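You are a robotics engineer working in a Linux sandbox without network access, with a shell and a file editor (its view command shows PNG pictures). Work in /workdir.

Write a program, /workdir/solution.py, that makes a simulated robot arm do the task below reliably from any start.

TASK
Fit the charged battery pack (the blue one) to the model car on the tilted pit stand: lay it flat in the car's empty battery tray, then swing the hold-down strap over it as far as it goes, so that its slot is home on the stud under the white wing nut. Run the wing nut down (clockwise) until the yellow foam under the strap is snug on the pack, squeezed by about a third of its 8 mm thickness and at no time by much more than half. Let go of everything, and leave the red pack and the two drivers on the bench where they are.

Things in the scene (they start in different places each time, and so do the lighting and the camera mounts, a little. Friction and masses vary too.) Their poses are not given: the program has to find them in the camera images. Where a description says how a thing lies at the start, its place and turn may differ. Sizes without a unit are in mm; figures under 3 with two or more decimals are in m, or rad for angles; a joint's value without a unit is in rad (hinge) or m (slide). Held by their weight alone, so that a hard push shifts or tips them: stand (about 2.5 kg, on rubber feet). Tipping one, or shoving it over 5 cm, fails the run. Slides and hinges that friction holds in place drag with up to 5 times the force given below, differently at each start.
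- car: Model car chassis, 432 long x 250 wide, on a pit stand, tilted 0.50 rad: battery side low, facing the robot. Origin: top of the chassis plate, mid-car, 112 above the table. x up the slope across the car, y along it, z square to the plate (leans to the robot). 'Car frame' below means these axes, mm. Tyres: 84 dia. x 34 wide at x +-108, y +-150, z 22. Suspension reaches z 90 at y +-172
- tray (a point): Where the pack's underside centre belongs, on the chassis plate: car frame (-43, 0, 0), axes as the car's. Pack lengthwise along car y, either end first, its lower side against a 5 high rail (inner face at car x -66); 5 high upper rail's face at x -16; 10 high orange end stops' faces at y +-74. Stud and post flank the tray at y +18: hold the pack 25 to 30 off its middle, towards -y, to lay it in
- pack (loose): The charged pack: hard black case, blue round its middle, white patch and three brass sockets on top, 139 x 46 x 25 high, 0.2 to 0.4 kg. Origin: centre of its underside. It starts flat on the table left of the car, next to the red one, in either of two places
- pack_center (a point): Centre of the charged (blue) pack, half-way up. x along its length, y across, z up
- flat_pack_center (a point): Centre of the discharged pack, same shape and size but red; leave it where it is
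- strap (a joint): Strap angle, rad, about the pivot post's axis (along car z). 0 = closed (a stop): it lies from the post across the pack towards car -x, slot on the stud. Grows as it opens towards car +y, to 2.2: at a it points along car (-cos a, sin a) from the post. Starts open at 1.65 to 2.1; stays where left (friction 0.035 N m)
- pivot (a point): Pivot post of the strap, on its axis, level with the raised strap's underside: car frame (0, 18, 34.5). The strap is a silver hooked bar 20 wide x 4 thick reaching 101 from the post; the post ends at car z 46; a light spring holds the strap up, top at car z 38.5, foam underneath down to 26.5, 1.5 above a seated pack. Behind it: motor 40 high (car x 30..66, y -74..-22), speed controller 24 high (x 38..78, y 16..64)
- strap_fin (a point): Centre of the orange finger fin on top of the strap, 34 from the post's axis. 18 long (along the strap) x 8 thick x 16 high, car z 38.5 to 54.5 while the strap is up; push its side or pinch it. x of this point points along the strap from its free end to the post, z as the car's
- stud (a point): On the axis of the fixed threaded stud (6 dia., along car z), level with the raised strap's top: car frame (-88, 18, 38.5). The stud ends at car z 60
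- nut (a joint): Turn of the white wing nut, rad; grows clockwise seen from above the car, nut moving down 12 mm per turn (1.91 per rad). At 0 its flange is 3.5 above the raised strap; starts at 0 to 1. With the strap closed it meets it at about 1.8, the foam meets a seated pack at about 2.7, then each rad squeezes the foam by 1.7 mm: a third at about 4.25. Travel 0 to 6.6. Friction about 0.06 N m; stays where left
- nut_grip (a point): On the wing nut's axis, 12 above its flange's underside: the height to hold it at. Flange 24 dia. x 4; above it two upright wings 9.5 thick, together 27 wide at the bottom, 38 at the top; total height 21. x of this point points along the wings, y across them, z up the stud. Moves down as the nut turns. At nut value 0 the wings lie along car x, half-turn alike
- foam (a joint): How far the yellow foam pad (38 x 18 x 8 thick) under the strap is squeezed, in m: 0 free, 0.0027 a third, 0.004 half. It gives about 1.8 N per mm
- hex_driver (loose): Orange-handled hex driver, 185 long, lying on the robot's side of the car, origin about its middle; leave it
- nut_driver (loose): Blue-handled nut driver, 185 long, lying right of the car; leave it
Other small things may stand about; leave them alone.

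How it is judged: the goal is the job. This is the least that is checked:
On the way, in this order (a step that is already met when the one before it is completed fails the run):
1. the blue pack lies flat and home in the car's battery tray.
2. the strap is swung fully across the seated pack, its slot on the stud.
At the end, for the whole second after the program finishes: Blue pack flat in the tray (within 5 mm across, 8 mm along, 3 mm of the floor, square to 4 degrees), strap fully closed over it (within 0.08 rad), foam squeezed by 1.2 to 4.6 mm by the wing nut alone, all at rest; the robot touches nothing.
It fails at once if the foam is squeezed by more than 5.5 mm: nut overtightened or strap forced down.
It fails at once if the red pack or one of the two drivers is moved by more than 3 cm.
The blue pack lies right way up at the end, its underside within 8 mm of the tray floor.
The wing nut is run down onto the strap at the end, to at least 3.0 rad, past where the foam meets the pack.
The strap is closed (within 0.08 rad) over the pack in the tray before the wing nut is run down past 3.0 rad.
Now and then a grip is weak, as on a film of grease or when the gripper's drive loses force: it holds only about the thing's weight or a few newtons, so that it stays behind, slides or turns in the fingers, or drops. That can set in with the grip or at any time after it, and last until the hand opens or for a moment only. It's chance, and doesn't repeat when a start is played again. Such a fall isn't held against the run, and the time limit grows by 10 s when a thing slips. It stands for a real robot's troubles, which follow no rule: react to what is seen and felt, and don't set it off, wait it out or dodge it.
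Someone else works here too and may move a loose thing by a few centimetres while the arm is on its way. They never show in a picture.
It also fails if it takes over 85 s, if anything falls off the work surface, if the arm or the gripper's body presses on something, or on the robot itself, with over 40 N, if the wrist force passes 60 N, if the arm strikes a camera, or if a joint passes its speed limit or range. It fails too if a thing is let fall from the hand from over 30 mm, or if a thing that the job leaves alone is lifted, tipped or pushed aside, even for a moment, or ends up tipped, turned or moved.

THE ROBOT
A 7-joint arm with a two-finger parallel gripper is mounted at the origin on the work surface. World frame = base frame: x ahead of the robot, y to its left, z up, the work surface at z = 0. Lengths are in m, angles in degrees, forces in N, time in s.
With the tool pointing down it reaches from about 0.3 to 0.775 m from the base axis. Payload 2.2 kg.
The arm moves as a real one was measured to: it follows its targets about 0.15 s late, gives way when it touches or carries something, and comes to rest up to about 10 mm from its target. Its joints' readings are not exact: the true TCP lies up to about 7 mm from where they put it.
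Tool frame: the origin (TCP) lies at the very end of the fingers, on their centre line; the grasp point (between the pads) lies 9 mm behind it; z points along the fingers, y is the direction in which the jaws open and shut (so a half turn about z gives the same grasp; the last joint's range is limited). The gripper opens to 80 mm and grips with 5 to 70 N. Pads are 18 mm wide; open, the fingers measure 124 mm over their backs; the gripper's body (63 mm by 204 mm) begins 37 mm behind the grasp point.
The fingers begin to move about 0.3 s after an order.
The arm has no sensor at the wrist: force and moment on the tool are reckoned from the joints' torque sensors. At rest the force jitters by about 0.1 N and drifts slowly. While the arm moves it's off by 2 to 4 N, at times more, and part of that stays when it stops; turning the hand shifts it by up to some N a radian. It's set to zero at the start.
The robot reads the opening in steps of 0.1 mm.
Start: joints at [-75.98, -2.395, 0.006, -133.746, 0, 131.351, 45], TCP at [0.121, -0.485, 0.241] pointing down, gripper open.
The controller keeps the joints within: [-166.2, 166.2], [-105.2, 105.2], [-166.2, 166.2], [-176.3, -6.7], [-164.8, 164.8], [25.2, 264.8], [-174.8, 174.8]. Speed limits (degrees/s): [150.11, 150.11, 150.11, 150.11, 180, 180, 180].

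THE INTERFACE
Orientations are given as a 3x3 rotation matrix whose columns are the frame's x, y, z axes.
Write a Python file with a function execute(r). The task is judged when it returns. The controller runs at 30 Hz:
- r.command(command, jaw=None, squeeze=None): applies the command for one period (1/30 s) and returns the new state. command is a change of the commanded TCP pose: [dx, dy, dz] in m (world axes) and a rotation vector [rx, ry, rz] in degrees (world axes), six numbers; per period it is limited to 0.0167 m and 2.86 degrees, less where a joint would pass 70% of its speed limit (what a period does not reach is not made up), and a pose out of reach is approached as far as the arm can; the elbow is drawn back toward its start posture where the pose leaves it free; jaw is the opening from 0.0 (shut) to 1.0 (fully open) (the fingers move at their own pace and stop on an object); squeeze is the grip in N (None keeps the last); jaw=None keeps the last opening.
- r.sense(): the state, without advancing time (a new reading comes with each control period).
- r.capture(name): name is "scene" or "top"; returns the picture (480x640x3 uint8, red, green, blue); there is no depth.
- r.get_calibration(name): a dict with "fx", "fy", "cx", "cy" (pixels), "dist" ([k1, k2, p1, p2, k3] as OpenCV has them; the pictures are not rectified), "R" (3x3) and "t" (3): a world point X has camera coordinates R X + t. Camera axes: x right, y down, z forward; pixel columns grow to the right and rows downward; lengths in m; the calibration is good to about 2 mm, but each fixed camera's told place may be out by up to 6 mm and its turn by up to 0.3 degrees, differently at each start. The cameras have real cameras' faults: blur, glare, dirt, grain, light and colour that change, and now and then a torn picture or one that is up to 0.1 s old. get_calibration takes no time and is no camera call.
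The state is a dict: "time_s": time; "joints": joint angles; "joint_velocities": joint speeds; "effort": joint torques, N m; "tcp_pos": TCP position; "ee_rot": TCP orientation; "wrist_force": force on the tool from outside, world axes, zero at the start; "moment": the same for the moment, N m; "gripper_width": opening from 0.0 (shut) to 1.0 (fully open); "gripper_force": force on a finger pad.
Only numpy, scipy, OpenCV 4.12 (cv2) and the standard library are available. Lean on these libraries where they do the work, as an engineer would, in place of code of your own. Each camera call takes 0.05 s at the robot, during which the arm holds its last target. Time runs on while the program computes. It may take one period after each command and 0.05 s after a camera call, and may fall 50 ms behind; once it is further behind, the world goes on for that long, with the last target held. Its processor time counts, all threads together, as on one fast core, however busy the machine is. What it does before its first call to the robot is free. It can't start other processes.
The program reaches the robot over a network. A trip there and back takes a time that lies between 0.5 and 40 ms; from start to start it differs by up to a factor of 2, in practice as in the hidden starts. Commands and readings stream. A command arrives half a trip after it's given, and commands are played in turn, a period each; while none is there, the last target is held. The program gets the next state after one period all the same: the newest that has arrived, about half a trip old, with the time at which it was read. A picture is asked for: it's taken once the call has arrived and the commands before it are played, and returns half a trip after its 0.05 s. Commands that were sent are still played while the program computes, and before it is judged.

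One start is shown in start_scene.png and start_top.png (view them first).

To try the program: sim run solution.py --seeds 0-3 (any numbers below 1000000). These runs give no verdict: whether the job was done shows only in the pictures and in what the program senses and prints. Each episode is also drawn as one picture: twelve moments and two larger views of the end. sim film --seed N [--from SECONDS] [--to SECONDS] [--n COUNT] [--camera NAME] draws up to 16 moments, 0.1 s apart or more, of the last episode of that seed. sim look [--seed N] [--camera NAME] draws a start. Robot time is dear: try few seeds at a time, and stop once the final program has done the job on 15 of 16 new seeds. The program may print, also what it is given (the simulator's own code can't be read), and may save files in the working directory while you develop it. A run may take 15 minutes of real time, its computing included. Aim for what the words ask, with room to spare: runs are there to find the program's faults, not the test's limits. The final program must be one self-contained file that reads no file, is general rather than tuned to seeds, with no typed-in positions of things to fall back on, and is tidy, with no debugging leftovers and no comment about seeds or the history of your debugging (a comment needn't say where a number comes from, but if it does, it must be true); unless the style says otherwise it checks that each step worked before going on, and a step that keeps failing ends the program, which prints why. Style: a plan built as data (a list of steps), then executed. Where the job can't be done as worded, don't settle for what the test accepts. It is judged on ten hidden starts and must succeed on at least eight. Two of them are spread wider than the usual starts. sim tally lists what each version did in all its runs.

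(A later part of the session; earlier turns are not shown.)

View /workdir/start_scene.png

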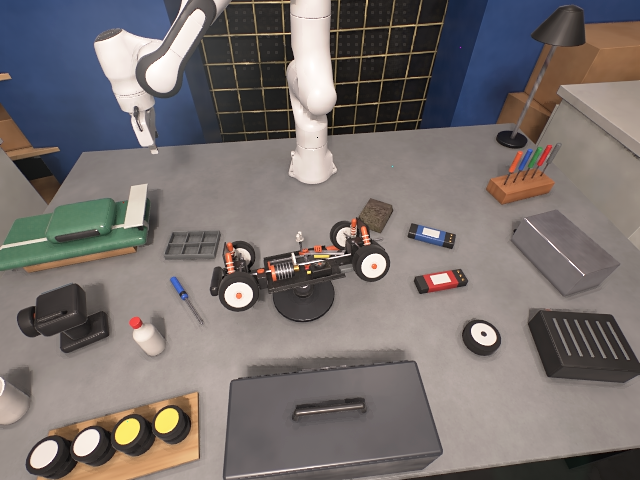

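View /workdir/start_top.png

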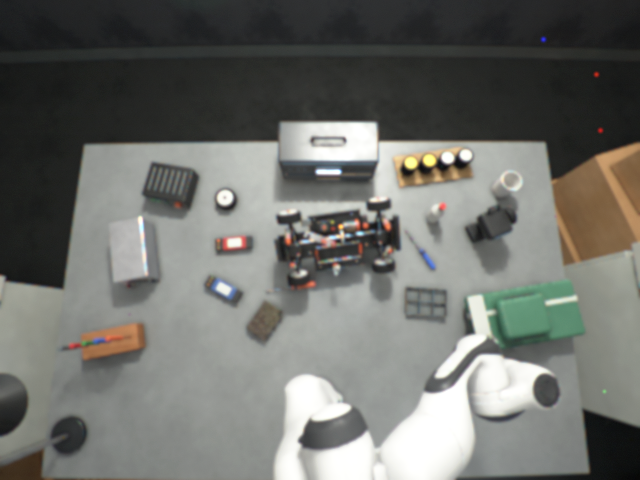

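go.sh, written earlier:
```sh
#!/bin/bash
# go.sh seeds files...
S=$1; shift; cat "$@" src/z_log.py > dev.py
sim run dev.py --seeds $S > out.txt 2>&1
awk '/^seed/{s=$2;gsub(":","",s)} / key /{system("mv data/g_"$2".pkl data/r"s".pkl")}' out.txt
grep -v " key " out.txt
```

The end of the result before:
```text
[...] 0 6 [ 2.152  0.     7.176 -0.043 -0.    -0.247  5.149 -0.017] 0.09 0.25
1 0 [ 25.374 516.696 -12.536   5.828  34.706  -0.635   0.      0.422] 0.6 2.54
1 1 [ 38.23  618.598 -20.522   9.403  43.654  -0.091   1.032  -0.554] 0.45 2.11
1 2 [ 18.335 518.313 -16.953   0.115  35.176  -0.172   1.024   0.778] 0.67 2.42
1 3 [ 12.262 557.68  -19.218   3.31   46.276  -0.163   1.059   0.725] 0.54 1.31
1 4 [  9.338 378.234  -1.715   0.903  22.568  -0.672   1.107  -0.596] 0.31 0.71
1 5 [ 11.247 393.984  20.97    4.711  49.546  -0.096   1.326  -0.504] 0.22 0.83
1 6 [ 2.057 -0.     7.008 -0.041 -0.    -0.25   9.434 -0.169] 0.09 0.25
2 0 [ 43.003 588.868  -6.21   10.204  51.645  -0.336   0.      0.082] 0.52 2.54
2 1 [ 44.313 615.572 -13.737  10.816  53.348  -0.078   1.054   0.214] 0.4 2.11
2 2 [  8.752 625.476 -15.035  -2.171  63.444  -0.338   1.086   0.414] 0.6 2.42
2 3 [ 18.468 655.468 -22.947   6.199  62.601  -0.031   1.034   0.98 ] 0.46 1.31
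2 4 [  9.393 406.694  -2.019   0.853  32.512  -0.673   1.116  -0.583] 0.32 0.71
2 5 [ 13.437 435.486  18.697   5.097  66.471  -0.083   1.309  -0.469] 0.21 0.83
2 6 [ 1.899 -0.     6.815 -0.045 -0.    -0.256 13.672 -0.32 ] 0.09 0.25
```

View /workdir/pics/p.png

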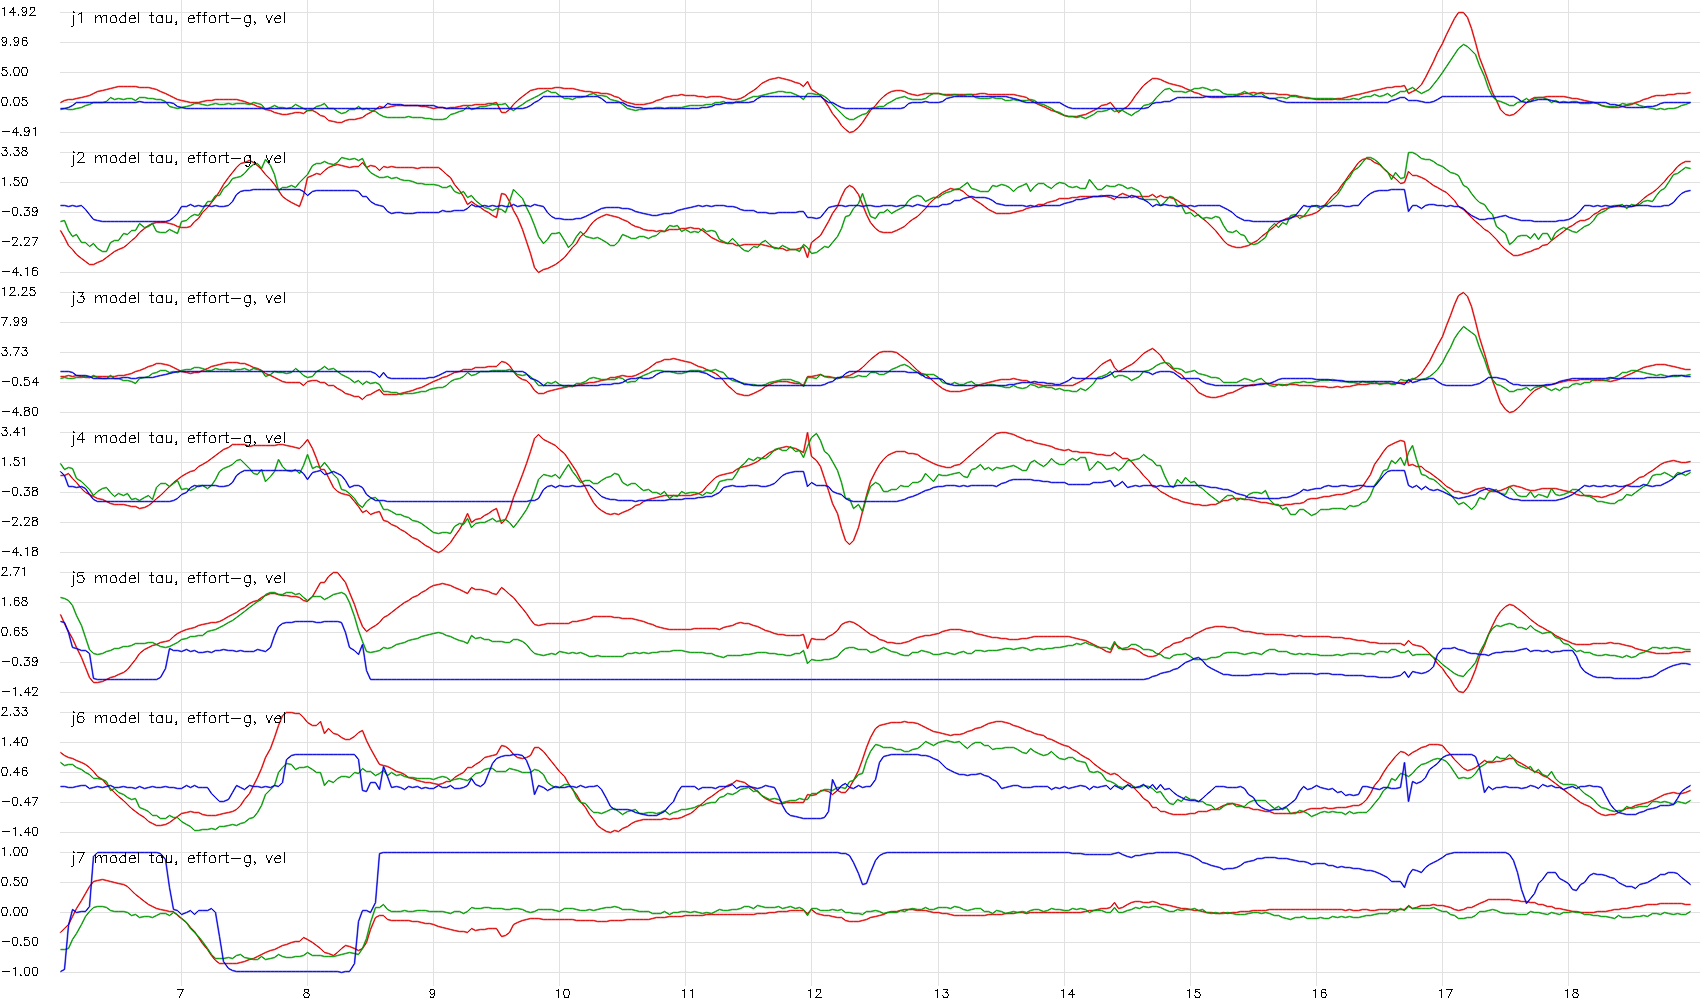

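```bash
cd /workdir; cat > model.py <<'E'
from id import *
mass=[4.97,.65,3.23,3.59,1.23,1.67,1.5];com=np.array([[0,0,-48],[-3,-29,3],[27,39,-66],[-53,104,27],[-12,41,-38],[60,-14,-10],[5,-2,100.]])
def Mq(L):
    M=np.diag([.2,.2,.2,.2,.08,.08,.08]);A=np.array([l.rot[:,2] for l in L]);O=np.array([l.pos for l in L])
    for i in range(7):
        k=(np.arange(7)<=i)[:,None];Jv=np.cross(A,L[i].to_world(com[i])-O)*1e-3*k;Jw=A*k
        M+=mass[i]*Jv@Jv.T+[.02,.02,.03,.025,.025,.004,.006][i]*Jw@Jw.T
    return M
Q0=np.radians([-75.98,-2.395,0.006,-133.746,0,131.351,45]);VM=np.radians([150]*4+[180]*3)*.7/30
LO=np.radians([-166,-105,-166,-176,-165,25,-175]);HI=np.radians([166,105,166,-7,165,265,175])
def ik(q,c,k=.03,lam=.03,it=3,W=np.ones(7)):
    T,J,_=fk(q);G=Pose(T.pos+c[:3]*1e3,turn(np.radians(c[3:]))@T.rot);n=q.copy()
    for i in range(it):
        if i:T,J,_=fk(n)
        n=n+J.T@np.linalg.solve(J@J.T+lam**2*np.eye(6),np.r_[(G.pos-T.pos)*1e-3,turn_between(T.rot,G.rot)])
        if i==0:n+=k*(np.eye(7)-np.linalg.pinv(J)@J)@((Q0-q)*W)
    d=np.clip(n,LO,HI)-q;return q+d/max(1,(abs(d)/VM).max())
class Fake:
    def __init__(s,q=Q0,fr=1,delay=2,**kw):
        s.q=q.copy();s.qd=q.copy();s.v=q*0;s.t=0;s.kw=kw;s.f=fr*np.array([1.3,1.7,1.2,1.4,.9,.55,.35]);s.Q=deque([q.copy()]*delay,maxlen=delay);s.log=[]
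    def sense(s):
        T=fk(s.q)[0];return dict(time_s=s.t,joints=np.degrees(s.q),joint_velocities=np.degrees(s.v),tcp_pos=T.pos*1e-3,ee_rot=T.rot,wrist_force=np.zeros(3),gripper_force=0,gripper_width=0)
    def command(s,c,jaw=None,squeeze=None):
        s.qd=ik(s.qd,np.array(c),**s.kw);s.Q.append(s.qd);T,J,L=fk(s.q);M=Mq(L)
        K=J.T@np.diag([650]*3+[12]*3)@J+np.diag([40,30,50,25,35,25,10])*.8;D=J.T@np.diag([37]*3+[2]*3)@J+np.diag([4,6,5,5,3,2,1]);h=1/180
        A=M+h*D
        for i in range(6):
            b=M@s.v+h*K@(s.Q[0]-s.q);v=s.v.copy()
            for _ in range(12):
                for j in range(7):
                    r=b[j]-A[j]@v+A[j,j]*v[j];v[j]=np.sign(r)*max(abs(r)-h*s.f[j],0)/A[j,j]
            s.v=v;s.q=s.q+h*v
        s.t+=1/30;st=s.sense();s.log.append(st);return st
if __name__=='__main__':
    t,q,v,E,Js,DX,g=data(9003);C=[l[0] for l in pickle.load(open('data/r9003.pkl','rb'))['log']]
    for W in (np.ones(7),np.eye(7)[2]):
      for k in(.01,.02,.03,.05,.1):
        x=Q0;o=[]
        for c in C:x=ik(x,c,k,.02,3,W);o.append(x)
        print(W,k,np.degrees(np.array(o)[:-5]-q[5:]).std(0).round(1))
E
OMP_NUM_THREADS=1 python3 model.py
```

```text
[ 0.102 -0.001 -0.172] [ 0. -0. -0.]
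[1. 1. 1. 1. 1. 1. 1.] 0.01 [ 8.5  1.5 10.1  4.6 22.8  2.7 21. ]
[1. 1. 1. 1. 1. 1. 1.] 0.02 [ 9.1  1.5 10.   4.9 31.3  3.  28.2]
[1. 1. 1. 1. 1. 1. 1.] 0.03 [ 9.2  1.4  9.7  4.6 34.9  3.1 31.3]
[1. 1. 1. 1. 1. 1. 1.] 0.05 [ 9.7  1.4  9.5  4.2 37.9  3.1 33.8]
[1. 1. 1. 1. 1. 1. 1.] 0.1 [14.3  2.4 12.7  4.8 38.5  4.8 33.8]
[0. 0. 1. 0. 0. 0. 0.] 0.01 [11.   1.9 10.   6.6 40.4  4.5 36. ]
[0. 0. 1. 0. 0. 0. 0.] 0.02 [11.6  1.9 10.5  6.4 39.8  4.8 35.3]
[0. 0. 1. 0. 0. 0. 0.] 0.03 [11.6  1.9 10.7  6.4 39.6  4.8 35.1]
[0. 0. 1. 0. 0. 0. 0.] 0.05 [11.5  1.9 10.7  6.4 39.4  4.8 34.9]
[0. 0. 1. 0. 0. 0. 0.] 0.1 [11.1  1.9 10.5  6.3 39.3  4.8 34.9]
```

```bash
cd /workdir; cat > id3.py <<'E'
from model import *
t,q,v,E,Js,DX,g=data(9003);C=[l[0] for l in pickle.load(open('data/r9003.pkl','rb'))['log']]
O=[]
for k in(0,.01):
    x=Q0;o=[]
    for c in C:x=ik(x,c,k,.02,3);o.append(x)
    O.append(np.degrees(o))
for k in list(range(0,180,8))+list(range(180,420,20)):
    n=np.linalg.svd(Js[k])[2][-1];n*=np.sign(n[4]); print(round(t[k],1),np.degrees(q[k]).round(0),O[0][k].round(0),n.round(2),'vn %.3f'%(n@v[k]),'pull %.2f'%(n@(Q0-q[k])))
E
OMP_NUM_THREADS=1 python3 id3.py
```

```text
[ 0.102 -0.001 -0.172] [ 0. -0. -0.]
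1.4 [ -76.   -2.    0. -134.   -0.  131.   45.] [ -76.   -2.    0. -134.    0.  131.   45.] [-0.71 -0.    0.71 -0.    0.04  0.   -0.03] vn 0.001 pull 0.00
1.6 [ -76.   -2.    0. -134.    0.  131.   45.] [ -76.   -3.    0. -134.    0.  131.   44.] [-0.71 -0.    0.71  0.    0.04 -0.   -0.03] vn 0.002 pull -0.00
1.9 [ -76.   -2.    1. -134.   -0.  131.   44.] [ -74.   -5.    1. -137.    2.  132.   37.] [-0.71 -0.    0.71 -0.    0.04  0.   -0.03] vn 0.000 pull -0.00
2.2 [ -74.   -4.    2. -137.    2.  131.   36.] [ -71.  -10.    2. -142.    7.  135.   24.] [-0.71 -0.    0.7   0.    0.07 -0.   -0.05] vn -0.029 pull -0.00
2.4 [ -69.  -10.    3. -142.    7.  133.   22.] [ -65.  -15.    2. -149.   13.  139.    6.] [-0.69 -0.    0.69  0.    0.16 -0.01 -0.12] vn -0.052 pull -0.02
2.7 [ -62.  -15.    3. -149.   13.  138.    5.] [ -57.  -18.    3. -154.   18.  144.  -11.] [-0.67 -0.01  0.68  0.01  0.25 -0.04 -0.19] vn -0.078 pull -0.05
3.0 [ -54.  -18.    3. -153.   17.  144.  -11.] [ -49.  -19.    3. -156.   22.  148.  -26.] [-0.64 -0.01  0.66  0.02  0.32 -0.05 -0.23] vn -0.068 pull -0.09
3.2 [ -45.  -18.    3. -155.   20.  148.  -26.] [ -39.  -19.    3. -157.   26.  154.  -42.] [-0.62 -0.    0.65  0.02  0.36 -0.07 -0.25] vn -0.067 pull -0.11
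3.5 [ -35.  -18.    3. -157.   24.  154.  -41.] [ -30.  -16.    3. -157.   30.  160.  -58.] [-0.6  -0.    0.64  0.03  0.39 -0.08 -0.28] vn -0.095 pull -0.15
3.8 [ -25.  -17.    1. -157.   27.  161.  -57.] [ -21.  -11.    3. -154.   34.  167.  -74.] [-0.58  0.01  0.63  0.03  0.41 -0.08 -0.3 ] vn -0.094 pull -0.17
4.0 [ -16.  -11.   -0. -155.   30.  167.  -72.] [ -16.   -6.    4. -151.   35.  171.  -86.] [-0.61  0.01  0.65  0.03  0.36 -0.06 -0.26] vn -0.070 pull -0.04
4.3 [ -11.   -7.   -1. -151.   32.  171.  -83.] [ -14.   -5.    4. -150.   36.  173.  -92.] [-0.65  0.01  0.69  0.03  0.26 -0.04 -0.19] vn -0.047 pull 0.23
4.6 [  -9.   -6.   -2. -150.   33.  171.  -89.] [ -14.   -6.    4. -150.   37.  172.  -93.] [-0.66  0.01  0.69  0.02  0.23 -0.04 -0.17] vn -0.040 pull 0.30
4.8 [  -8.   -6.   -3. -150.   33.  171.  -89.] [ -13.   -6.    4. -150.   39.  172.  -93.] [-0.66  0.01  0.69  0.02  0.23 -0.04 -0.17] vn -0.036 pull 0.31
5.1 [  -6.   -6.   -4. -150.   38.  171.  -92.] [ -10.    2.    3. -146.   53.  176. -104.] [-0.67  0.01  0.69  0.02  0.21 -0.04 -0.15] vn 0.018 pull 0.39
5.4 [  -3.    3.   -3. -146.   58.  174. -108.] [ -13.   14.    9. -137.   68.  181. -119.] [ 0.71  0.01 -0.7   0.01  0.08 -0.03 -0.06] vn 0.035 pull -1.15
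5.6 [  -7.   16.    3. -135.   74.  178. -123.] [ -20.   25.   17. -127.   78.  186. -131.] [ 0.65  0.   -0.65  0.05  0.3  -0.15 -0.2 ] vn -0.164 pull -1.59
5.9 [ -12.   25.    8. -127.   83.  181. -134.] [ -23.   27.   20. -126.   81.  187. -135.] [ 0.62 -0.03 -0.65  0.04  0.32 -0.23 -0.16] vn -0.135 pull -1.35
6.2 [ -13.   25.   10. -126.   85.  182. -136.] [ -21.   25.   18. -128.   79.  185. -131.] [ 0.63 -0.04 -0.67  0.03  0.29 -0.24 -0.12] vn -0.010 pull -1.17
6.4 [ -13.   25.   10. -127.   83.  182. -134.] [ -18.   22.   15. -131.   74.  183. -126.] [ 0.63 -0.04 -0.66  0.04  0.32 -0.23 -0.16] vn -0.147 pull -1.30
6.7 [ -13.   23.   10. -129.   78.  182. -129.] [ -17.   20.   13. -132.   73.  182. -124.] [ 0.6  -0.03 -0.62  0.06  0.38 -0.2  -0.24] vn -0.156 pull -1.61
7.0 [ -13.   21.   10. -131.   77.  182. -128.] [ -18.   21.   15. -132.   75.  182. -126.] [ 0.6  -0.02 -0.62  0.07  0.38 -0.19 -0.25] vn -0.056 pull -1.65
7.2 [ -15.   21.   12. -131.   77.  182. -128.] [ -20.   22.   16. -130.   77.  182. -129.] [ 0.6  -0.03 -0.62  0.07  0.39 -0.19 -0.25] vn -0.170 pull -1.62
7.4 [ -16.   21.   13. -131.   77.  182. -128.] [ -20.   23.   16. -129.   77.  182. -130.] [ 0.6  -0.04 -0.62  0.07  0.38 -0.19 -0.25] vn -0.158 pull -1.59
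8.0 [ -21.   26.   18. -128.   79.  184. -132.] [ -22.   28.   20. -125.   83.  187. -137.] [ 0.56 -0.06 -0.58  0.08  0.45 -0.22 -0.29] vn -0.160 pull -1.65
8.7 [ -29.   27.   26. -128.   77.  188. -133.] [ -22.   26.   19. -127.   82.  186. -135.] [ 0.38 -0.05 -0.37  0.14  0.63 -0.16 -0.52] vn -0.365 pull -2.44
9.4 [ -31.   27.   28. -131.   66.  188. -122.] [ -22.   25.   20. -129.   83.  185. -135.] [ 0.23 -0.02 -0.18  0.15  0.71 -0.09 -0.62] vn -0.467 pull -2.62
10.0 [ -33.   27.   28. -133.   53.  189. -110.] [ -18.   24.   15. -128.   76.  184. -127.] [ 0.09  0.01 -0.    0.14  0.73 -0.04 -0.66] vn -0.437 pull -2.50
10.7 [ -31.   26.   25. -134.   43.  189. -100.] [ -16.   23.   12. -130.   73.  181. -124.] [ 0.07  0.01  0.03  0.12  0.74 -0.03 -0.66] vn -0.310 pull -2.27
11.4 [ -33.   26.   27. -135.   35.  188.  -93.] [ -15.   23.   12. -129.   72.  181. -123.] [ 0.06  0.01  0.05  0.1   0.74 -0.03 -0.66] vn -0.264 pull -2.09
12.0 [ -30.   25.   22. -135.   28.  187.  -86.] [ -11.   24.    7. -129.   66.  180. -116.] [ 0.08  0.01  0.05  0.08  0.75 -0.03 -0.65] vn -0.210 pull -1.91
12.7 [ -37.   25.   26. -138.   21.  188.  -83.] [ -23.   25.   20. -127.   87.  185. -140.] [ 0.04  0.01  0.09  0.06  0.75 -0.02 -0.65] vn -0.228 pull -1.79
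13.4 [ -36.   25.   25. -138.   17.  190.  -78.] [ -23.   27.   20. -124.   90.  186. -144.] [-0.02  0.02  0.16  0.05  0.74 -0.01 -0.65] vn -0.187 pull -1.67
14.0 [ -35.   25.   23. -138.   12.  190.  -74.] [ -23.   27.   18. -125.   84.  184. -138.] [-0.02  0.01  0.17  0.04  0.74 -0.   -0.65] vn -0.150 pull -1.55
14.7 [ -38.   26.   24. -138.    7.  190.  -71.] [ -20.   25.   15. -127.   78.  182. -131.] [-0.03  0.01  0.17  0.02  0.74 -0.   -0.65] vn -0.082 pull -1.47
```

```bash
cd /workdir; cat > id3.py <<'E'
from model import *
t,q,v,E,Js,DX,g=data(9003);C=[l[0] for l in pickle.load(open('data/r9003.pkl','rb'))['log']]
for W in ([0,1,1,1,1,1,0],[0,0,1,0,1,0,0],[1,1,1,1,1,1,0],[0,1,1,1,1,1,1],[1]*7,[0,1,1,1,0,0,0]):
  for k in(.005,.01,.017):
   for lam,it in((.01,3),(.05,3)):
        x=Q0;o=[]
        for c in C:x=ik(x,c,k,lam,it,np.array(W));o.append(x)
        print(W,k,lam,np.degrees(np.array(o)[:-5]-q[5:]).std(0).round(1))
F=Fake(k=.005)
for c in C[:195]:F.command(c)
e=(np.array([l['tcp_pos'] for l in F.log])-g('tcp_pos')[:195])*1e3;print(np.c_[e,DX[:195,:3]*1e3][::10].round(1))
E
OMP_NUM_THREADS=1 python3 id3.py
```

```text
[ 0.102 -0.001 -0.172] [ 0. -0. -0.]
[0, 1, 1, 1, 1, 1, 0] 0.005 0.01 [ 7.7  2.   9.2  3.3 21.8  2.9 19.2]
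[0, 1, 1, 1, 1, 1, 0] 0.005 0.05 [ 5.3  1.7  6.2  2.4 17.6  2.4 15.2]
[0, 1, 1, 1, 1, 1, 0] 0.01 0.01 [ 4.6  1.6  5.2  2.3 13.4  2.3 11.4]
[0, 1, 1, 1, 1, 1, 0] 0.01 0.05 [2.7 1.5 2.7 1.5 8.7 2.  7.5]
[0, 1, 1, 1, 1, 1, 0] 0.017 0.01 [2.2 1.4 2.1 1.4 6.3 1.7 5.4]
[0, 1, 1, 1, 1, 1, 0] 0.017 0.05 [2.3 1.5 2.1 1.7 6.5 1.9 6.2]
[0, 0, 1, 0, 1, 0, 0] 0.005 0.01 [ 5.5  1.8  6.8  2.4 16.9  2.4 14.5]
[0, 0, 1, 0, 1, 0, 0] 0.005 0.05 [ 4.5  1.6  5.3  2.1 15.6  2.3 13.4]
[0, 0, 1, 0, 1, 0, 0] 0.01 0.01 [2.1 1.4 2.2 1.3 7.  1.7 5.7]
[0, 0, 1, 0, 1, 0, 0] 0.01 0.05 [2.5 1.5 2.4 1.5 8.  1.9 7.1]
[0, 0, 1, 0, 1, 0, 0] 0.017 0.01 [2.3 1.4 2.1 1.5 4.8 1.5 4.6]
[0, 0, 1, 0, 1, 0, 0] 0.017 0.05 [2.8 1.5 2.6 2.  8.7 1.9 8.2]
[1, 1, 1, 1, 1, 1, 0] 0.005 0.01 [ 5.2  1.6  4.9  2.1 15.1  2.3 12.9]
[1, 1, 1, 1, 1, 1, 0] 0.005 0.05 [ 5.1  1.6  4.8  2.3 15.7  2.4 13.6]
[1, 1, 1, 1, 1, 1, 0] 0.01 0.01 [ 5.9  1.6  5.6  2.6 15.7  2.4 13.8]
[1, 1, 1, 1, 1, 1, 0] 0.01 0.05 [ 6.   1.5  5.6  2.8 16.4  2.4 14.5]
[1, 1, 1, 1, 1, 1, 0] 0.017 0.01 [ 6.8  1.6  6.7  3.2 20.4  2.5 18.1]
[1, 1, 1, 1, 1, 1, 0] 0.017 0.05 [ 6.8  1.5  6.7  3.3 20.7  2.5 18.3]
[0, 1, 1, 1, 1, 1, 1] 0.005 0.01 [ 3.1  1.3  5.   1.2 15.1  1.6 14. ]
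[0, 1, 1, 1, 1, 1, 1] 0.005 0.05 [ 3.7  1.4  5.5  2.3 12.2  1.8 11.8]
[0, 1, 1, 1, 1, 1, 1] 0.01 0.01 [ 4.6  1.4  6.   1.8 22.9  2.2 20.8]
[0, 1, 1, 1, 1, 1, 1] 0.01 0.05 [ 5.1  1.5  6.2  3.7 19.2  2.1 17.9]
[0, 1, 1, 1, 1, 1, 1] 0.017 0.01 [ 6.9  1.4  6.6  2.5 24.2  2.4 21.7]
[0, 1, 1, 1, 1, 1, 1] 0.017 0.05 [ 7.   1.5  6.6  4.1 23.7  2.4 21.6]
[1, 1, 1, 1, 1, 1, 1] 0.005 0.01 [ 7.   1.4  8.6  3.1 13.1  2.2 12.6]
[1, 1, 1, 1, 1, 1, 1] 0.005 0.05 [ 6.4  1.4  8.   3.5 14.1  2.3 13.6]
[1, 1, 1, 1, 1, 1, 1] 0.01 0.01 [ 8.5  1.5 10.2  4.6 22.8  2.7 21. ]
[1, 1, 1, 1, 1, 1, 1] 0.01 0.05 [ 7.7  1.5  9.4  4.9 23.1  2.9 21.4]
[1, 1, 1, 1, 1, 1, 1] 0.017 0.01 [ 9.   1.5 10.1  4.9 29.5  3.  26.7]
[1, 1, 1, 1, 1, 1, 1] 0.017 0.05 [ 8.2  1.5  9.4  5.1 29.3  3.2 26.6]
[0, 1, 1, 1, 0, 0, 0] 0.005 0.01 [11.7  2.7 11.9  7.3 42.1  4.9 38.5]
[0, 1, 1, 1, 0, 0, 0] 0.005 0.05 [10.   1.9  9.5  6.4 38.8  4.  34.7]
[0, 1, 1, 1, 0, 0, 0] 0.01 0.01 [11.   1.9  9.7  6.5 40.1  4.6 35.6]
[0, 1, 1, 1, 0, 0, 0] 0.01 0.05 [10.8  1.9  9.6  6.3 38.9  4.4 34.4]
[0, 1, 1, 1, 0, 0, 0] 0.017 0.01 [11.5  1.9 10.2  6.4 39.7  4.8 35.1]
[0, 1, 1, 1, 0, 0, 0] 0.017 0.05 [11.4  1.8 10.1  6.2 38.6  4.7 33.9]
[[  0.3  -1.2   0.7   0.    0.    0. ]
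 [  0.3  -1.3   0.8   5.1   5.2  -0. ]
 [  8.5   0.9   0.3  18.7  23.5   6.3]
 [ 13.6   4.6   0.6  24.5  33.1   4. ]
 [ 14.8   4.5   0.3  25.6  28.4   1.9]
 [ 15.4   4.9   1.8  27.   26.4   3.3]
 [ 15.3   6.2   2.7  26.6  26.2   1.4]
 [ 14.1   6.9   4.4  33.   19.7  -7.6]
 [  7.5   4.9   5.2  30.5   9.2  -4.3]
 [  1.   -0.9   5.9   9.    2.4   2.8]
 [ -1.3  -3.    5.   -0.9   0.1   5.1]
 [ -1.3   0.3   2.   10.2   2.8 -20.2]
 [  5.6  -4.8  -3.3  34.6  -9.1 -41.4]
 [  5.8  -5.9  -4.1  23.6  -9.  -23.6]
 [  2.2  -2.5   1.3   0.3   0.4   4.1]
 [  4.4  -0.1   2.6  -7.6   4.   10.2]
 [  3.9   3.9   1.7  -8.2   5.9   6.8]
 [  5.2   0.5   1.3  -0.2   1.5   2.3]
 [  6.9  -1.5   3.    8.1   0.4  -5.2]
 [  3.7  -0.7   1.   10.9  -2.9  -9.2]]
```

```bash
cd /workdir; sed -i 's/k=.03,lam=.03,it=3,W=np.ones(7)/k=.017,lam=.02,it=3,W=np.array([0,1,1,1,1,1,0])/' model.py; cat > tune.py <<'E'
from model import *
from multiprocessing import Pool
exec(open('src/b_arm.py').read())
class A2(Arm):
    def tick(self, goal=None, firm=1.0):
        P=self.P;self.n+=1
        self.goal = goal or self.goal
        self.in_transit.append(self.goal)
        late, was, now = self.in_transit[1], self.expected, self.pose
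        self.expected = Pose(was.pos + 0.25 * (late.pos - was.pos), turn(0.2 * turn_between(was.rot, late.rot)) @ was.rot)
        error = np.r_[firm * (self.expected.pos - now.pos), turn_between(now.rot, self.expected.rot)];self.E.append(error)
        most = np.repeat([P['m'], 0.02], 3)
        self.trim = self.trim + np.repeat([P['ki'],P['kir']],3) * PERIOD * np.clip(error, -most, most)
        de=error-self.pe;self.pe=error
        u=self.trim+np.repeat([P['kp'],P['kpr']],3)*error+np.repeat([P['kd'],0],3)*de
        if P['d'] or P['fc']:
            J=fk(np.radians(self.state['joints']))[1];K=J.T@np.diag([650]*3+[12]*3)@J+np.diag([40,30,50,25,35,25,10]);f=np.array([1.3,1.7,1.2,1.4,.9,.55,.35])
            want=J.T@np.linalg.solve(J@J.T+.01*np.eye(6),np.r_[(error[:3]+self.goal.pos-self.expected.pos)*1e-3,turn_between(self.expected.rot,self.goal.rot)+.3*error[3:]])
            tau=f*(P['d']*np.sin(self.n*2*np.pi/P['per']+.78+np.array([0,0,1.57,1.57,3.14,3.14,0]))+P['fc']*np.tanh(want/P['eps']))
            u=u+J@np.linalg.solve(K,tau)*np.repeat([1e3,1],3)
        step = self.goal.pos + u[:3] - self.sent.pos
        twist = turn_between(self.sent.rot, turn(u[3:]) @ self.goal.rot)
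        step *= 16 / max(16, np.linalg.norm(step))
        twist *= 0.049 / max(0.049, np.linalg.norm(twist))
        self.sent = Pose(self.sent.pos + step, turn(twist) @ self.sent.rot)
        self.state = self.robot.command(np.r_[step / 1000, np.degrees(twist)])
def run(kw):
  out=[]
  for c,delay,fr in(((603,-72,0),1,1.2),((545,-90,.07),2,.9)):
    A=A2(Fake(delay=delay,fr=fr));A.P={**dict(ki=0,kir=0,kp=0,kpr=0,kd=0,d=0,per=4,fc=0,eps=.004,m=3),**kw};A.n=0;A.E=[];A.pe=0
    car=car_pose(*c);R=pointing_down(np.pi/2); P=lambda *p:car.child(p,R)
    A.move(P(-41,-45,160));A.move(P(-41,-45,18),120);A.wait(.4);A.E=[];S=[]
    for p,v in(((-41,-45,0),15),((-41,-45,3),20),((-58,-45,3),15),((-45,-50,3),40),((-45,-65,3),15),((-45,-35,80),100),((-45,-35,8),40)):
        A.move(P(*p),v);A.wait(.5);S.append(np.linalg.norm(A.E[-1][:3]))
    E=np.array(A.E);n=np.linalg.norm(E[:,:3],axis=1);out+=[n.mean(),n.max(),np.mean(S),np.degrees(np.linalg.norm(E[:,3:],axis=1).mean()),-1]
  return np.round(out,2),kw
if __name__=='__main__':
  for o in Pool(4).map(run,eval(sys.argv[1])):print(*o)
E
OMP_NUM_THREADS=1 python3 tune.py "[{},dict(ki=4,kir=4,m=6),dict(ki=2,kir=.5),dict(ki=4,kir=.5,kp=1),dict(ki=4,kir=.5,kp=1,kd=2),dict(ki=6,kir=.5,kp=2,kd=4),dict(ki=6,kir=.5,kp=1.5,kd=3,kpr=1),dict(ki=6,kir=0,kp=1.5,kd=3),dict(ki=3,kir=1,d=1),dict(ki=4,kir=1,d=1,kp=1,kd=2),dict(ki=4,kir=1,d=.6,kp=1,kd=2),dict(ki=4,kir=1,d=.7,kp=1,kd=2,per=6),dict(ki=2,kir=.5,fc=.7,kp=1,kd=2),dict(ki=3,kir=.5,fc=.7,kp=1.5,kd=3,eps=.008),dict(ki=2,kir=.5,fc=.7,kp=.5,kd=2),dict(ki=8,kir=.5,kp=3,kd=5)]"
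```

```text
[ 6.27 16.77  5.07  0.79 -1.    6.49 17.06  5.57  0.56 -1.  ] {}
[ 3.   12.96  2.64  0.36 -1.    3.25 18.14  2.86  0.29 -1.  ] {'ki': 4, 'kir': 4, 'm': 6}
[ 4.41 19.12  2.29  0.63 -1.    5.22 23.15  2.38  0.56 -1.  ] {'ki': 2, 'kir': 0.5}
[ 2.31 12.35  1.58  0.67 -1.    2.11 14.42  1.11  0.59 -1.  ] {'ki': 4, 'kir': 0.5, 'kp': 1}
[ 2.22  9.91  1.5   0.66 -1.    2.05 12.62  1.11  0.59 -1.  ] {'ki': 4, 'kir': 0.5, 'kp': 1, 'kd': 2}
[ 1.28  6.43  0.83  0.67 -1.    1.93  8.93  1.12  0.56 -1.  ] {'ki': 6, 'kir': 0.5, 'kp': 2, 'kd': 4}
[ 1.49  8.32  0.89  0.41 -1.    1.44  9.84  0.94  0.4  -1.  ] {'ki': 6, 'kir': 0.5, 'kp': 1.5, 'kd': 3, 'kpr': 1}
[ 1.57  9.33  0.96  0.9  -1.    1.43 10.18  0.8   0.6  -1.  ] {'ki': 6, 'kir': 0, 'kp': 1.5, 'kd': 3}
[ 3.77 14.27  2.86  0.47 -1.    3.79 18.11  2.41  0.34 -1.  ] {'ki': 3, 'kir': 1, 'd': 1}
[ 1.9   8.18  1.3   0.52 -1.    1.83 10.7   1.36  0.37 -1.  ] {'ki': 4, 'kir': 1, 'd': 1, 'kp': 1, 'kd': 2}
[ 1.93  8.6   1.31  0.52 -1.    1.98 11.57  1.38  0.34 -1.  ] {'ki': 4, 'kir': 1, 'd': 0.6, 'kp': 1, 'kd': 2}
[ 1.97  8.71  1.34  0.51 -1.    1.99 11.13  1.4   0.34 -1.  ] {'ki': 4, 'kir': 1, 'd': 0.7, 'kp': 1, 'kd': 2, 'per': 6}
[ 1.71  5.33  1.43  0.49 -1.    1.39  7.76  0.97  0.44 -1.  ] {'ki': 2, 'kir': 0.5, 'fc': 0.7, 'kp': 1, 'kd': 2}
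[ 1.52  4.71  1.37  0.51 -1.    1.32  7.48  0.93  0.51 -1.  ] {'ki': 3, 'kir': 0.5, 'fc': 0.7, 'kp': 1.5, 'kd': 3, 'eps': 0.008}
[ 1.97  6.3   1.58  0.49 -1.    1.67  9.03  1.05  0.44 -1.  ] {'ki': 2, 'kir': 0.5, 'fc': 0.7, 'kp': 0.5, 'kd': 2}
[ 0.9   4.7   0.56  0.67 -1.    7.72 19.73  7.67  0.78 -1.  ] {'ki': 8, 'kir': 0.5, 'kp': 3, 'kd': 5}
```

```bash
cd /workdir; python3 - <<'E'
s=open('src/b_arm.py').read()
a=s.index('    def tick(');b=s.index('    def wait(')
s=s[:a]+'''    def tick(self, goal=None, firm=1.0):
        """One control period. `firm` scales the position feedback: 0 leaves the arm compliant."""
        late, was, now = self.goal, self.expected, self.pose
        self.goal = goal or self.goal
        self.expected = Pose(was.pos + 0.27 * (late.pos - was.pos),
                             turn(0.25 * turn_between(was.rot, late.rot)) @ was.rot)
        error = np.r_[firm * (self.expected.pos - now.pos), turn_between(now.rot, self.expected.rot)]
        error = np.clip(error, -3 * TRIM_CLIP, 3 * TRIM_CLIP)
        self.trim += GAIN_I * PERIOD * np.clip(error, -TRIM_CLIP, TRIM_CLIP)
        push = self.trim + GAIN_P * error + GAIN_D * firm * np.clip(error - self.error, -1.5, 1.5)
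        self.error = error
        step = self.goal.pos + push[:3] - self.sent.pos
        twist = turn_between(self.sent.rot, turn(push[3:]) @ self.goal.rot)
        step *= 16.5 / max(16.5, np.linalg.norm(step))
        twist *= 0.0495 / max(0.0495, np.linalg.norm(twist))
        self.sent = Pose(self.sent.pos + step, turn(twist) @ self.sent.rot)
        self.state = self.robot.command(np.r_[step / 1000, np.degrees(twist)], jaw=self.jaw, squeeze=self.squeeze)

'''+s[b:]
s=s.replace("        self.in_transit = deque([self.goal] * 3, maxlen=3)\n        self.trim = np.zeros(6)","        self.trim, self.error = np.zeros(6), np.zeros(6)")
s=s.replace("        self.in_transit.extend([self.goal] * 3)\n","        self.error[:3] = 0\n")
s=s.replace("LINKS =","""GAIN_P, GAIN_I, GAIN_D, TRIM_CLIP = np.repeat(      # each for position and for orientation
    [[1.3, 0.6], [5.0, 0.8], [3.0, 0.0], [3.0, 0.03]], 3, axis=1)
LINKS =""")
a=s.index('    def move(');b=s.index('    def settle(')
s=s[:a]+'''    def spin_to(self, goal):
        """The turn about the vertical to `goal` that keeps the last joint in range, and that joint's angle there."""
        start = self.goal
        swivel = np.arctan2(goal.pos[1], goal.pos[0]) - np.arctan2(start.pos[1], start.pos[0])
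        unturned = self.wrist + swivel
        wrist = wrap(unturned - (goal.yaw - start.yaw))
        return unturned - wrist, wrist

    def either_way(self, goal, wrist):
        """`goal` or its half turn, whichever brings the last joint nearer to `wrist`."""
        return min((goal, goal.child(np.zeros(3), turn(np.pi * Z))), key=lambda pose: abs(self.spin_to(pose)[1] - wrist))

    def move(self, goal, speed=280.0, stop=None):
        """Go straight to `goal`. True if `stop` ended the move early."""
        start = self.goal
        spin, _ = self.spin_to(goal)
        lean = turn_between(turn(spin * Z) @ start.rot, goal.rot)
        distance = np.linalg.norm(goal.pos - start.pos)
        duration = 0.3 + max(distance / speed, np.hypot(spin, np.linalg.norm(lean)) / 0.95)

        def path(share):
            return Pose(start.pos + share * (goal.pos - start.pos),
                        turn(share * lean) @ turn(share * spin * Z) @ start.rot)

        return self.follow(path, duration, stop, ramp=0.33)

'''+s[b:]
s=s.replace('''    @property
    def pad_force''','''    @property
    def wrist(self):
        return np.radians(self.state["joints"][6])

    @property
    def pad_force''')
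open('src/b_arm.py','w').write(s)
s=open('src/a_vision.py').read()
s=s.replace("def grid(","def wrap(angle):\n    return (angle + np.pi) % (2 * np.pi) - np.pi\n\n\ndef grid(")
open('src/a_vision.py','w').write(s)
E
cat > e1.py <<'E'
def execute(r):
    A=Arm(r);V=[A.look(n) for n in CAMERAS]
    a=car_from_wheels(V[0]);b=car_from_orange_parts(V[1],a);car=car_pose(*(a+b)/2);print(a)
    R=pointing_down(np.pi/2); P=lambda *p:car.child(p,R)
    A.set_jaws(0);A.move(P(-41,-48,160));A.move(P(-41,-48,18),120);A.settle(1.5)
    def touch(d,L):
        ok=A.creep(car.rot@d,L,lambda:A.pad_force>.3,12);p=car.to_local(A.pose.pos);print(round(A.state['time_s'],1),d,ok,p.round(1));A.rebase();return p
    z=touch(-Z,35)[2]
    for p,d in(((-41,-48,3),-Y),((-48,-52,2.5),-X),((-37,-52,2.5),X),((-41,-52,4),-Z),((-41,-52,4),-Y),((-48,-52,2.5),-X)):
        A.move(P(*(p+z*Z)),40);A.settle();touch(d,30)
    A.move(P(-41,-50,10));A.move(P(-41,-50,150));A.settle()
E
./go.sh 3 src/a_vision.py src/b_arm.py e1.py; python3 pl.py 3 5.8 19
```

View /workdir/pics/p.png

```text
seed 3: ran (35.4 s, 1.04 s of it while the program computed)
  peaks (forces smoothed over 0.04 s; joint_speed as a share of its limit): {'wrist_N': 13.16, 'joint_speed': 0.71}
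  printed:
    [ 6.03114592e+02 -7.17775695e+01  1.98354583e-03]
    8.4 [-0. -0. -1.] True [-32.8 -67.3   7.9]
    12.9 [-0. -1. -0.] False [-46.6 -82.9  11.1]
    15.8 [-1. -0. -0.] True [-70.8 -37.8   6. ]
    20.7 [1. 0. 0.] False [ -1.2 -33.6   9.9]
    23.7 [-0. -0. -1.] True [-59.5 -40.9   5.2]
    27.0 [-0. -1. -0.] True [-59.7 -80.8  10. ]
    31.8 [-1. -0. -0.] False [-58.1 -48.5  14.4]
seed 3 drawn, picture: /workdir/pics/film_15_3.png
1 run
```

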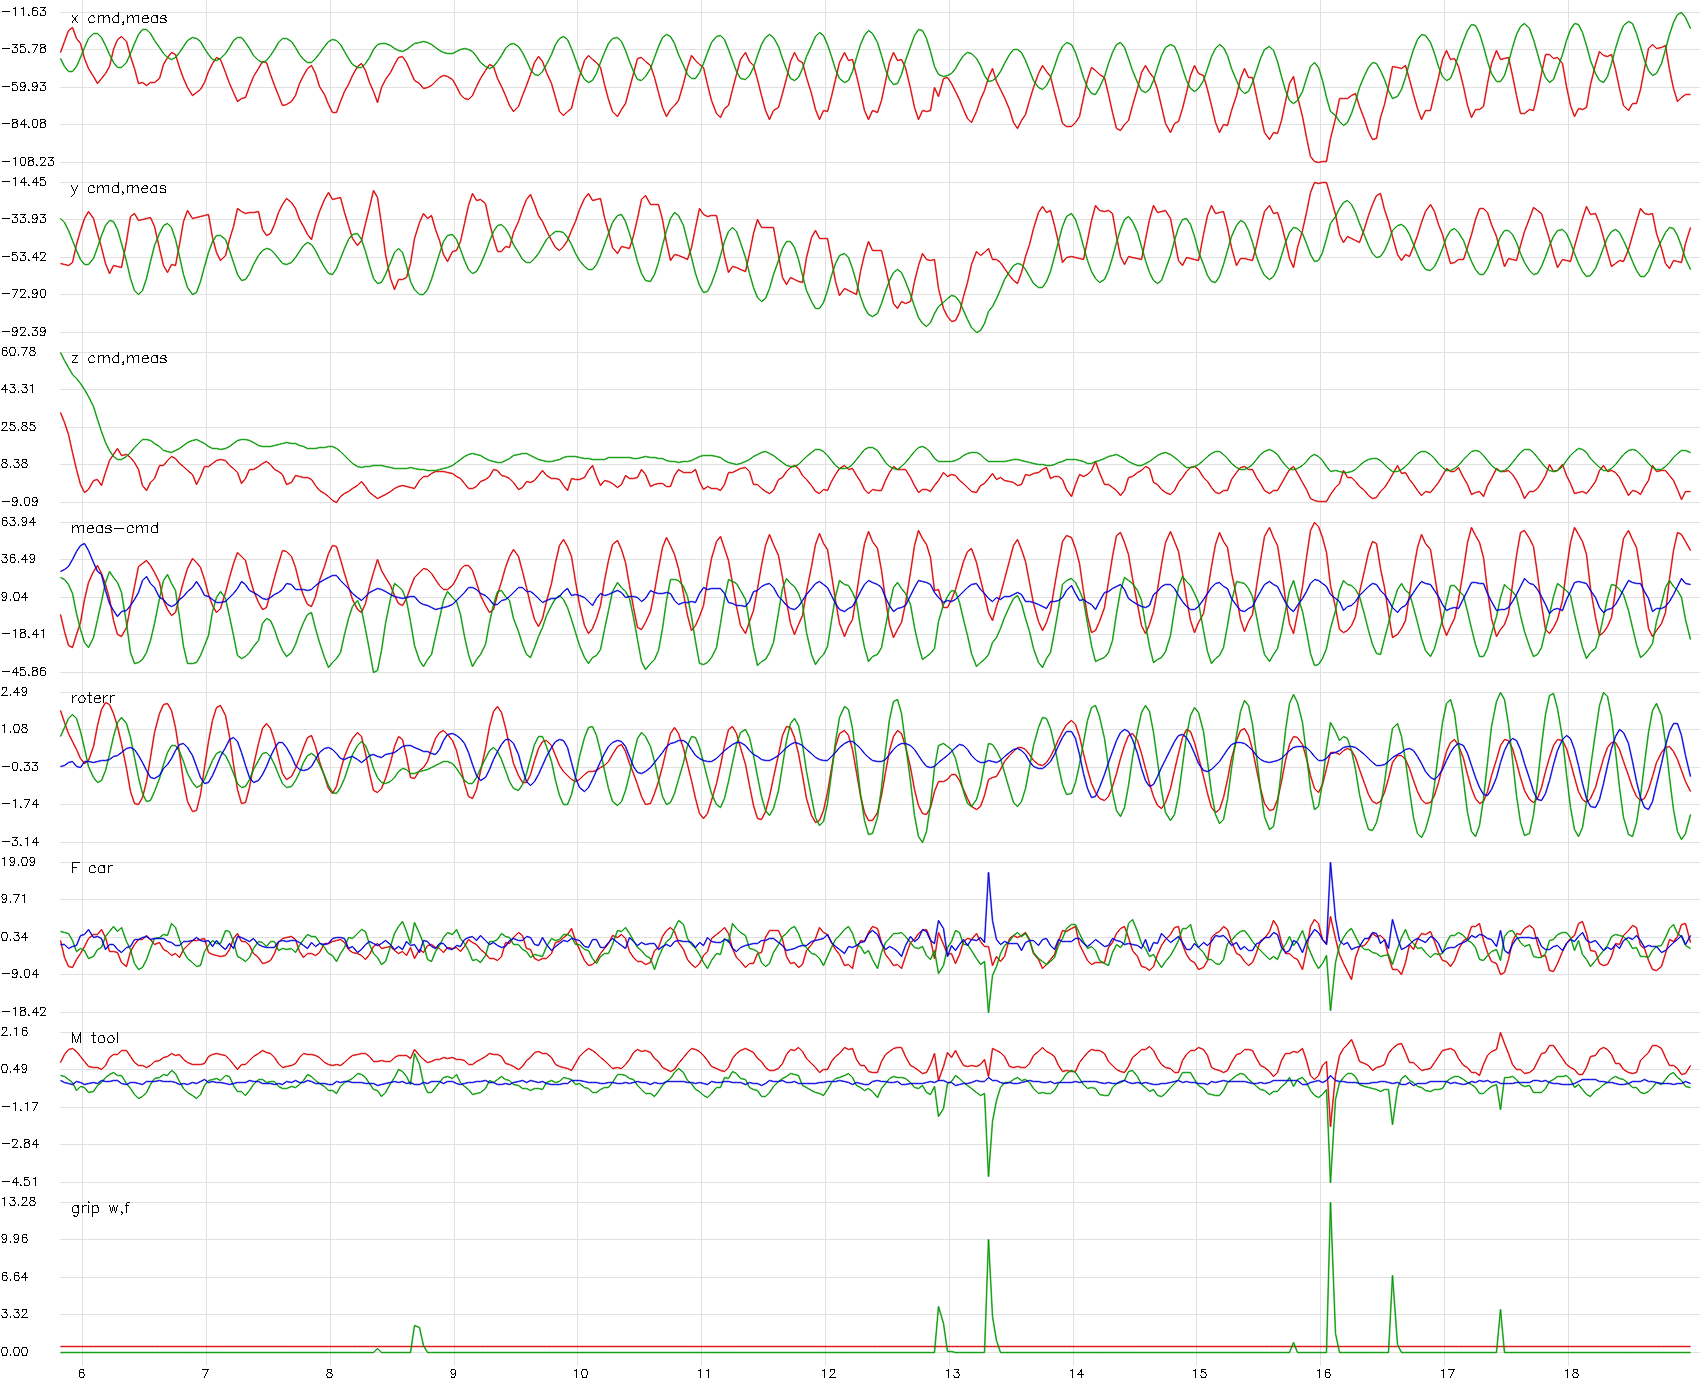

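```bash
cd /workdir; cp data/r3.pkl data/r9004.pkl; cat > id4.py <<'E'
from model import *
sets=[]
for s,a,b in((9003,4.5,19),(9004,6.5,12.8)):
    t,q,v,E,Js,DX,g=data(s);m=np.nonzero((t>a)&(t<b))[0];F=g('wrist_force');pad=g('gripper_force')
    Fc=(F-np.median(F[m][pad[m]==0],0))*(pad>0)[:,None]
    sets.append((m,q,v,q+E,Js,[Mq(fk(x)[2])-np.diag([.2]*4+[.08]*3) for x in q],np.einsum('nji,nj->ni',Js[:,:3],Fc),np.convolve(pad>0,np.ones(5),'same')>0))
names='delay kx kr kq dx dq arm1 arm2 ms f1 f2 f3 f4 f5 f6 f7'.split()
x0=np.array([2,650,12,1,37,.8,.2,.08,1,1.3,1.7,1.2,1.4,.9,.55,.35])
def cost(Z):
    P=x0*np.exp(Z[:,:16]);N=len(P);out=[]
    for si,(m,Q,V,QD,Js,Ms,TE,con) in enumerate(sets):
        q=np.tile(Q[m[0]],(N,1));v=np.tile(V[m[0]],(N,1));e=[]
        for k in m[1:]:
            J=Js[k];Jt=J[:3].T@J[:3];Jr=J[3:].T@J[3:];p=lambda i:P[:,i,None,None];h=1/120
            if con[k]: q=np.tile(Q[k],(N,1));v=np.tile(V[k],(N,1));continue
            K=p(1)*Jt+p(2)*Jr+p(3)*np.diag([40,30,50,25,35,25,10]);D=p(4)*Jt+2*Jr*p(5)+p(5)*np.diag([4,6,5,5,3,2,1]);M=p(8)*Ms[k]+p(6)*np.diag([1]*4+[0]*3)+p(7)*np.diag([0]*4+[1]*3);A=M+h*D
            off=(Z[:,16+3*si:19+3*si]*.01+si*np.array([.012,-.013,.015]))@np.linalg.pinv(J)[:,:3].T
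            for i in range(4):
                u=k-P[:,0]+(i-1.5)/4;i0=np.floor(u).astype(int);w=(u-i0)[:,None];qd=QD[i0]*(1-w)+QD[i0+1]*w+off
                b=np.einsum('nij,nj->ni',M,v)+h*np.einsum('nij,nj->ni',K,qd-q)
                for _ in range(8):
                    for j in range(7):
                        r=b[:,j]-(A[:,j]*v).sum(1)+A[:,j,j]*v[:,j];v[:,j]=np.sign(r)*np.maximum(abs(r)-h*P[:,9+j],0)/A[:,j,j]
                q=q+h*v
            e.append((((q-Q[k])@J.T*[1e3,1e3,1e3,150,150,150])**2).sum(1))
        out.append(np.sqrt(np.mean(e,0)))
    return np.array(out)
rng=np.random.default_rng(0);mu=np.zeros(22);C=np.eye(22)*.09
for it in range(30):
    Z_=rng.multivariate_normal(mu,C,400);Z_[:,0]=np.minimum(Z_[:,0],1);c=cost(Z_);o=np.argsort(np.nan_to_num(c[0]+.5*c[1],nan=1e9))[:70];d=Z_[o]-mu;mu=Z_[o].mean(0);C=.5*C+.5*d.T@d/70
print(c[:,o[0]],dict(zip(names,(x0*np.exp(mu[:16])).round(2).tolist())),mu[16:])
E
time OMP_NUM_THREADS=1 python3 id4.py
```

```text
[ 0.102 -0.001 -0.172] [ 0. -0. -0.]
[ 0.097 -0.003 -0.175] [ 0. -0. -0.]
[2.669 5.103] {'delay': 3.79, 'kx': 1545.15, 'kr': 5.4, 'kq': 1.85, 'dx': 93.24, 'dq': 1.63, 'arm1': 0.08, 'arm2': 0.06, 'ms': 1.66, 'f1': 1.59, 'f2': 3.06, 'f3': 1.76, 'f4': 1.03, 'f5': 0.46, 'f6': 2.15, 'f7': 0.22} [-0.066 -0.067 -0.103 -0.019 -0.045  0.122]

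real	1m19.145s
user	1m18.827s
sys	0m0.085s
```

```bash
cd /workdir; python3 - <<'E'
s=open('model.py').read()
s=s.replace("np.diag([.2,.2,.2,.2,.08,.08,.08])","np.diag([.08]*4+[.05]*3)").replace("[650]*3+[12]*3","[780]*3+[10]*3").replace("10])*.8","10])").replace("[37]*3","[42]*3").replace("[1.3,1.7,1.2,1.4,.9,.55,.35]","[1.,1.6,1.,.9,.7,.8,.3]")
open('model.py','w').write(s)
s=open('tune.py').read()
s=s.replace("        self.goal = goal or self.goal\n        self.in_transit.append(self.goal)\n        late, was, now = self.in_transit[1]","        self.goal = goal or self.goal\n        self.in_transit.append(self.goal)\n        late, was, now = self.in_transit[0]").replace("0.25 * (late","0.42 * (late").replace("0.2 * turn","0.3 * turn").replace("A.pe=0","A.pe=0;A.in_transit=deque([A.goal]*4,maxlen=4)")
s=s.replace("0),1,1.2","0),4,1.1").replace("07),2,.9","07),5,.9").replace("A.move(P(-41,-45,160));A.move(P(-41,-45,18),120);A.wait(.4)","A.move(P(-41,-45,160));A.move(P(-41,-45,18),120);A.wait(.6)")
s=s.replace("E=np.array(A.E);n=np.linalg.norm(E[:,:3],axis=1)","E=np.array(A.E);n=np.linalg.norm(np.vstack(CT),axis=1)").replace("A.move(P(*p),v);A.wait(.5);","k=len(A.E);d=P(*p).pos-A.goal.pos;d/=np.linalg.norm(d);A.move(P(*p),v);A.wait(.6);CT.append(np.cross(np.array(A.E)[k:,:3],d));").replace("S=[]","S=[];CT=[]")
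s=s.replace("(error[:3]+self.goal.pos-self.expected.pos)","(P['fe']*error[:3]+self.goal.pos-self.expected.pos)").replace("m=3)","m=3,fe=1)")
open('tune.py','w').write(s)
E
OMP_NUM_THREADS=1 python3 tune.py "[{},dict(ki=4,kir=4,m=6),dict(ki=5,kir=.8,kp=1.3,kd=3),dict(ki=2,kir=.5),dict(ki=3,kir=.5),dict(ki=3,kir=.5,kp=.3),dict(ki=3,kir=.5,kp=.3,kd=1),dict(ki=3,kir=.5,kp=.5,kd=1.5),dict(ki=4,kir=.5,kp=.5,kd=1.5),dict(d=1.5),dict(ki=2.5,kir=.5,d=1),dict(ki=2.5,kir=.5,d=1.5),dict(ki=2.5,kir=.5,d=2.5),dict(ki=2.5,kir=.5,d=1.5,per=6),dict(ki=3,kir=.5,d=1.5,kp=.3,kd=1,per=5),dict(ki=2,kir=.5,fc=.6,kp=.2,kd=1),dict(ki=2,kir=.5,fc=.7,kp=.3,kd=1,fe=0,eps=.002),dict(ki=2,kir=.5,fc=.6,kd=1,eps=.002)]"
```

```text
[ 2.27  6.71  3.43  0.88 -1.    2.28  5.48  3.8   0.57 -1.  ] {}
[ 1.83  8.07  3.25  0.43 -1.    1.69  5.1   4.47  0.37 -1.  ] {'ki': 4, 'kir': 4, 'm': 6}
[ 29.22  69.29  44.1    1.52  -1.    50.51 104.83  59.81   2.22  -1.  ] {'ki': 5, 'kir': 0.8, 'kp': 1.3, 'kd': 3}
[ 1.75  6.8   2.26  0.74 -1.    1.78  4.48  2.    0.69 -1.  ] {'ki': 2, 'kir': 0.5}
[ 2.03  5.17  3.12  0.73 -1.    1.53  4.43  2.75  0.67 -1.  ] {'ki': 3, 'kir': 0.5}
[ 1.47  4.55  2.36  0.72 -1.    1.18  3.91  2.52  0.67 -1.  ] {'ki': 3, 'kir': 0.5, 'kp': 0.3}
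[ 1.38  4.26  2.25  0.72 -1.    1.2   3.76  2.24  0.68 -1.  ] {'ki': 3, 'kir': 0.5, 'kp': 0.3, 'kd': 1}
[ 1.28  4.95  1.82  0.73 -1.    1.07  3.7   2.3   0.65 -1.  ] {'ki': 3, 'kir': 0.5, 'kp': 0.5, 'kd': 1.5}
[ 1.36  5.66  1.81  0.73 -1.    0.89  3.69  2.25  0.6  -1.  ] {'ki': 4, 'kir': 0.5, 'kp': 0.5, 'kd': 1.5}
[11.05 17.2  14.99  2.56 -1.    7.49 11.65  9.49  2.78 -1.  ] {'d': 1.5}
[ 1.53  7.14  1.98  0.64 -1.    1.38  4.44  2.91  0.49 -1.  ] {'ki': 2.5, 'kir': 0.5, 'd': 1}
[ 1.79  7.76  1.73  0.73 -1.    1.85  8.53  3.96  0.94 -1.  ] {'ki': 2.5, 'kir': 0.5, 'd': 1.5}
[14.28 32.86 19.71  4.41 -1.   12.92 28.34 28.3   5.81 -1.  ] {'ki': 2.5, 'kir': 0.5, 'd': 2.5}
[ 1.5   7.63  2.35  0.52 -1.    1.46  5.5   3.06  0.38 -1.  ] {'ki': 2.5, 'kir': 0.5, 'd': 1.5, 'per': 6}
[ 1.11  6.25  2.    0.54 -1.    1.03  3.49  2.66  0.44 -1.  ] {'ki': 3, 'kir': 0.5, 'd': 1.5, 'kp': 0.3, 'kd': 1, 'per': 5}
[ 0.89  3.72  1.26  0.58 -1.    0.8   3.09  1.37  0.39 -1.  ] {'ki': 2, 'kir': 0.5, 'fc': 0.6, 'kp': 0.2, 'kd': 1}
[ 0.95  3.23  2.05  0.55 -1.    0.92  2.68  2.34  0.35 -1.  ] {'ki': 2, 'kir': 0.5, 'fc': 0.7, 'kp': 0.3, 'kd': 1, 'fe': 0, 'eps': 0.002}
[ 1.02  4.1   1.4   0.56 -1.    0.9   3.06  1.95  0.37 -1.  ] {'ki': 2, 'kir': 0.5, 'fc': 0.6, 'kd': 1, 'eps': 0.002}
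```

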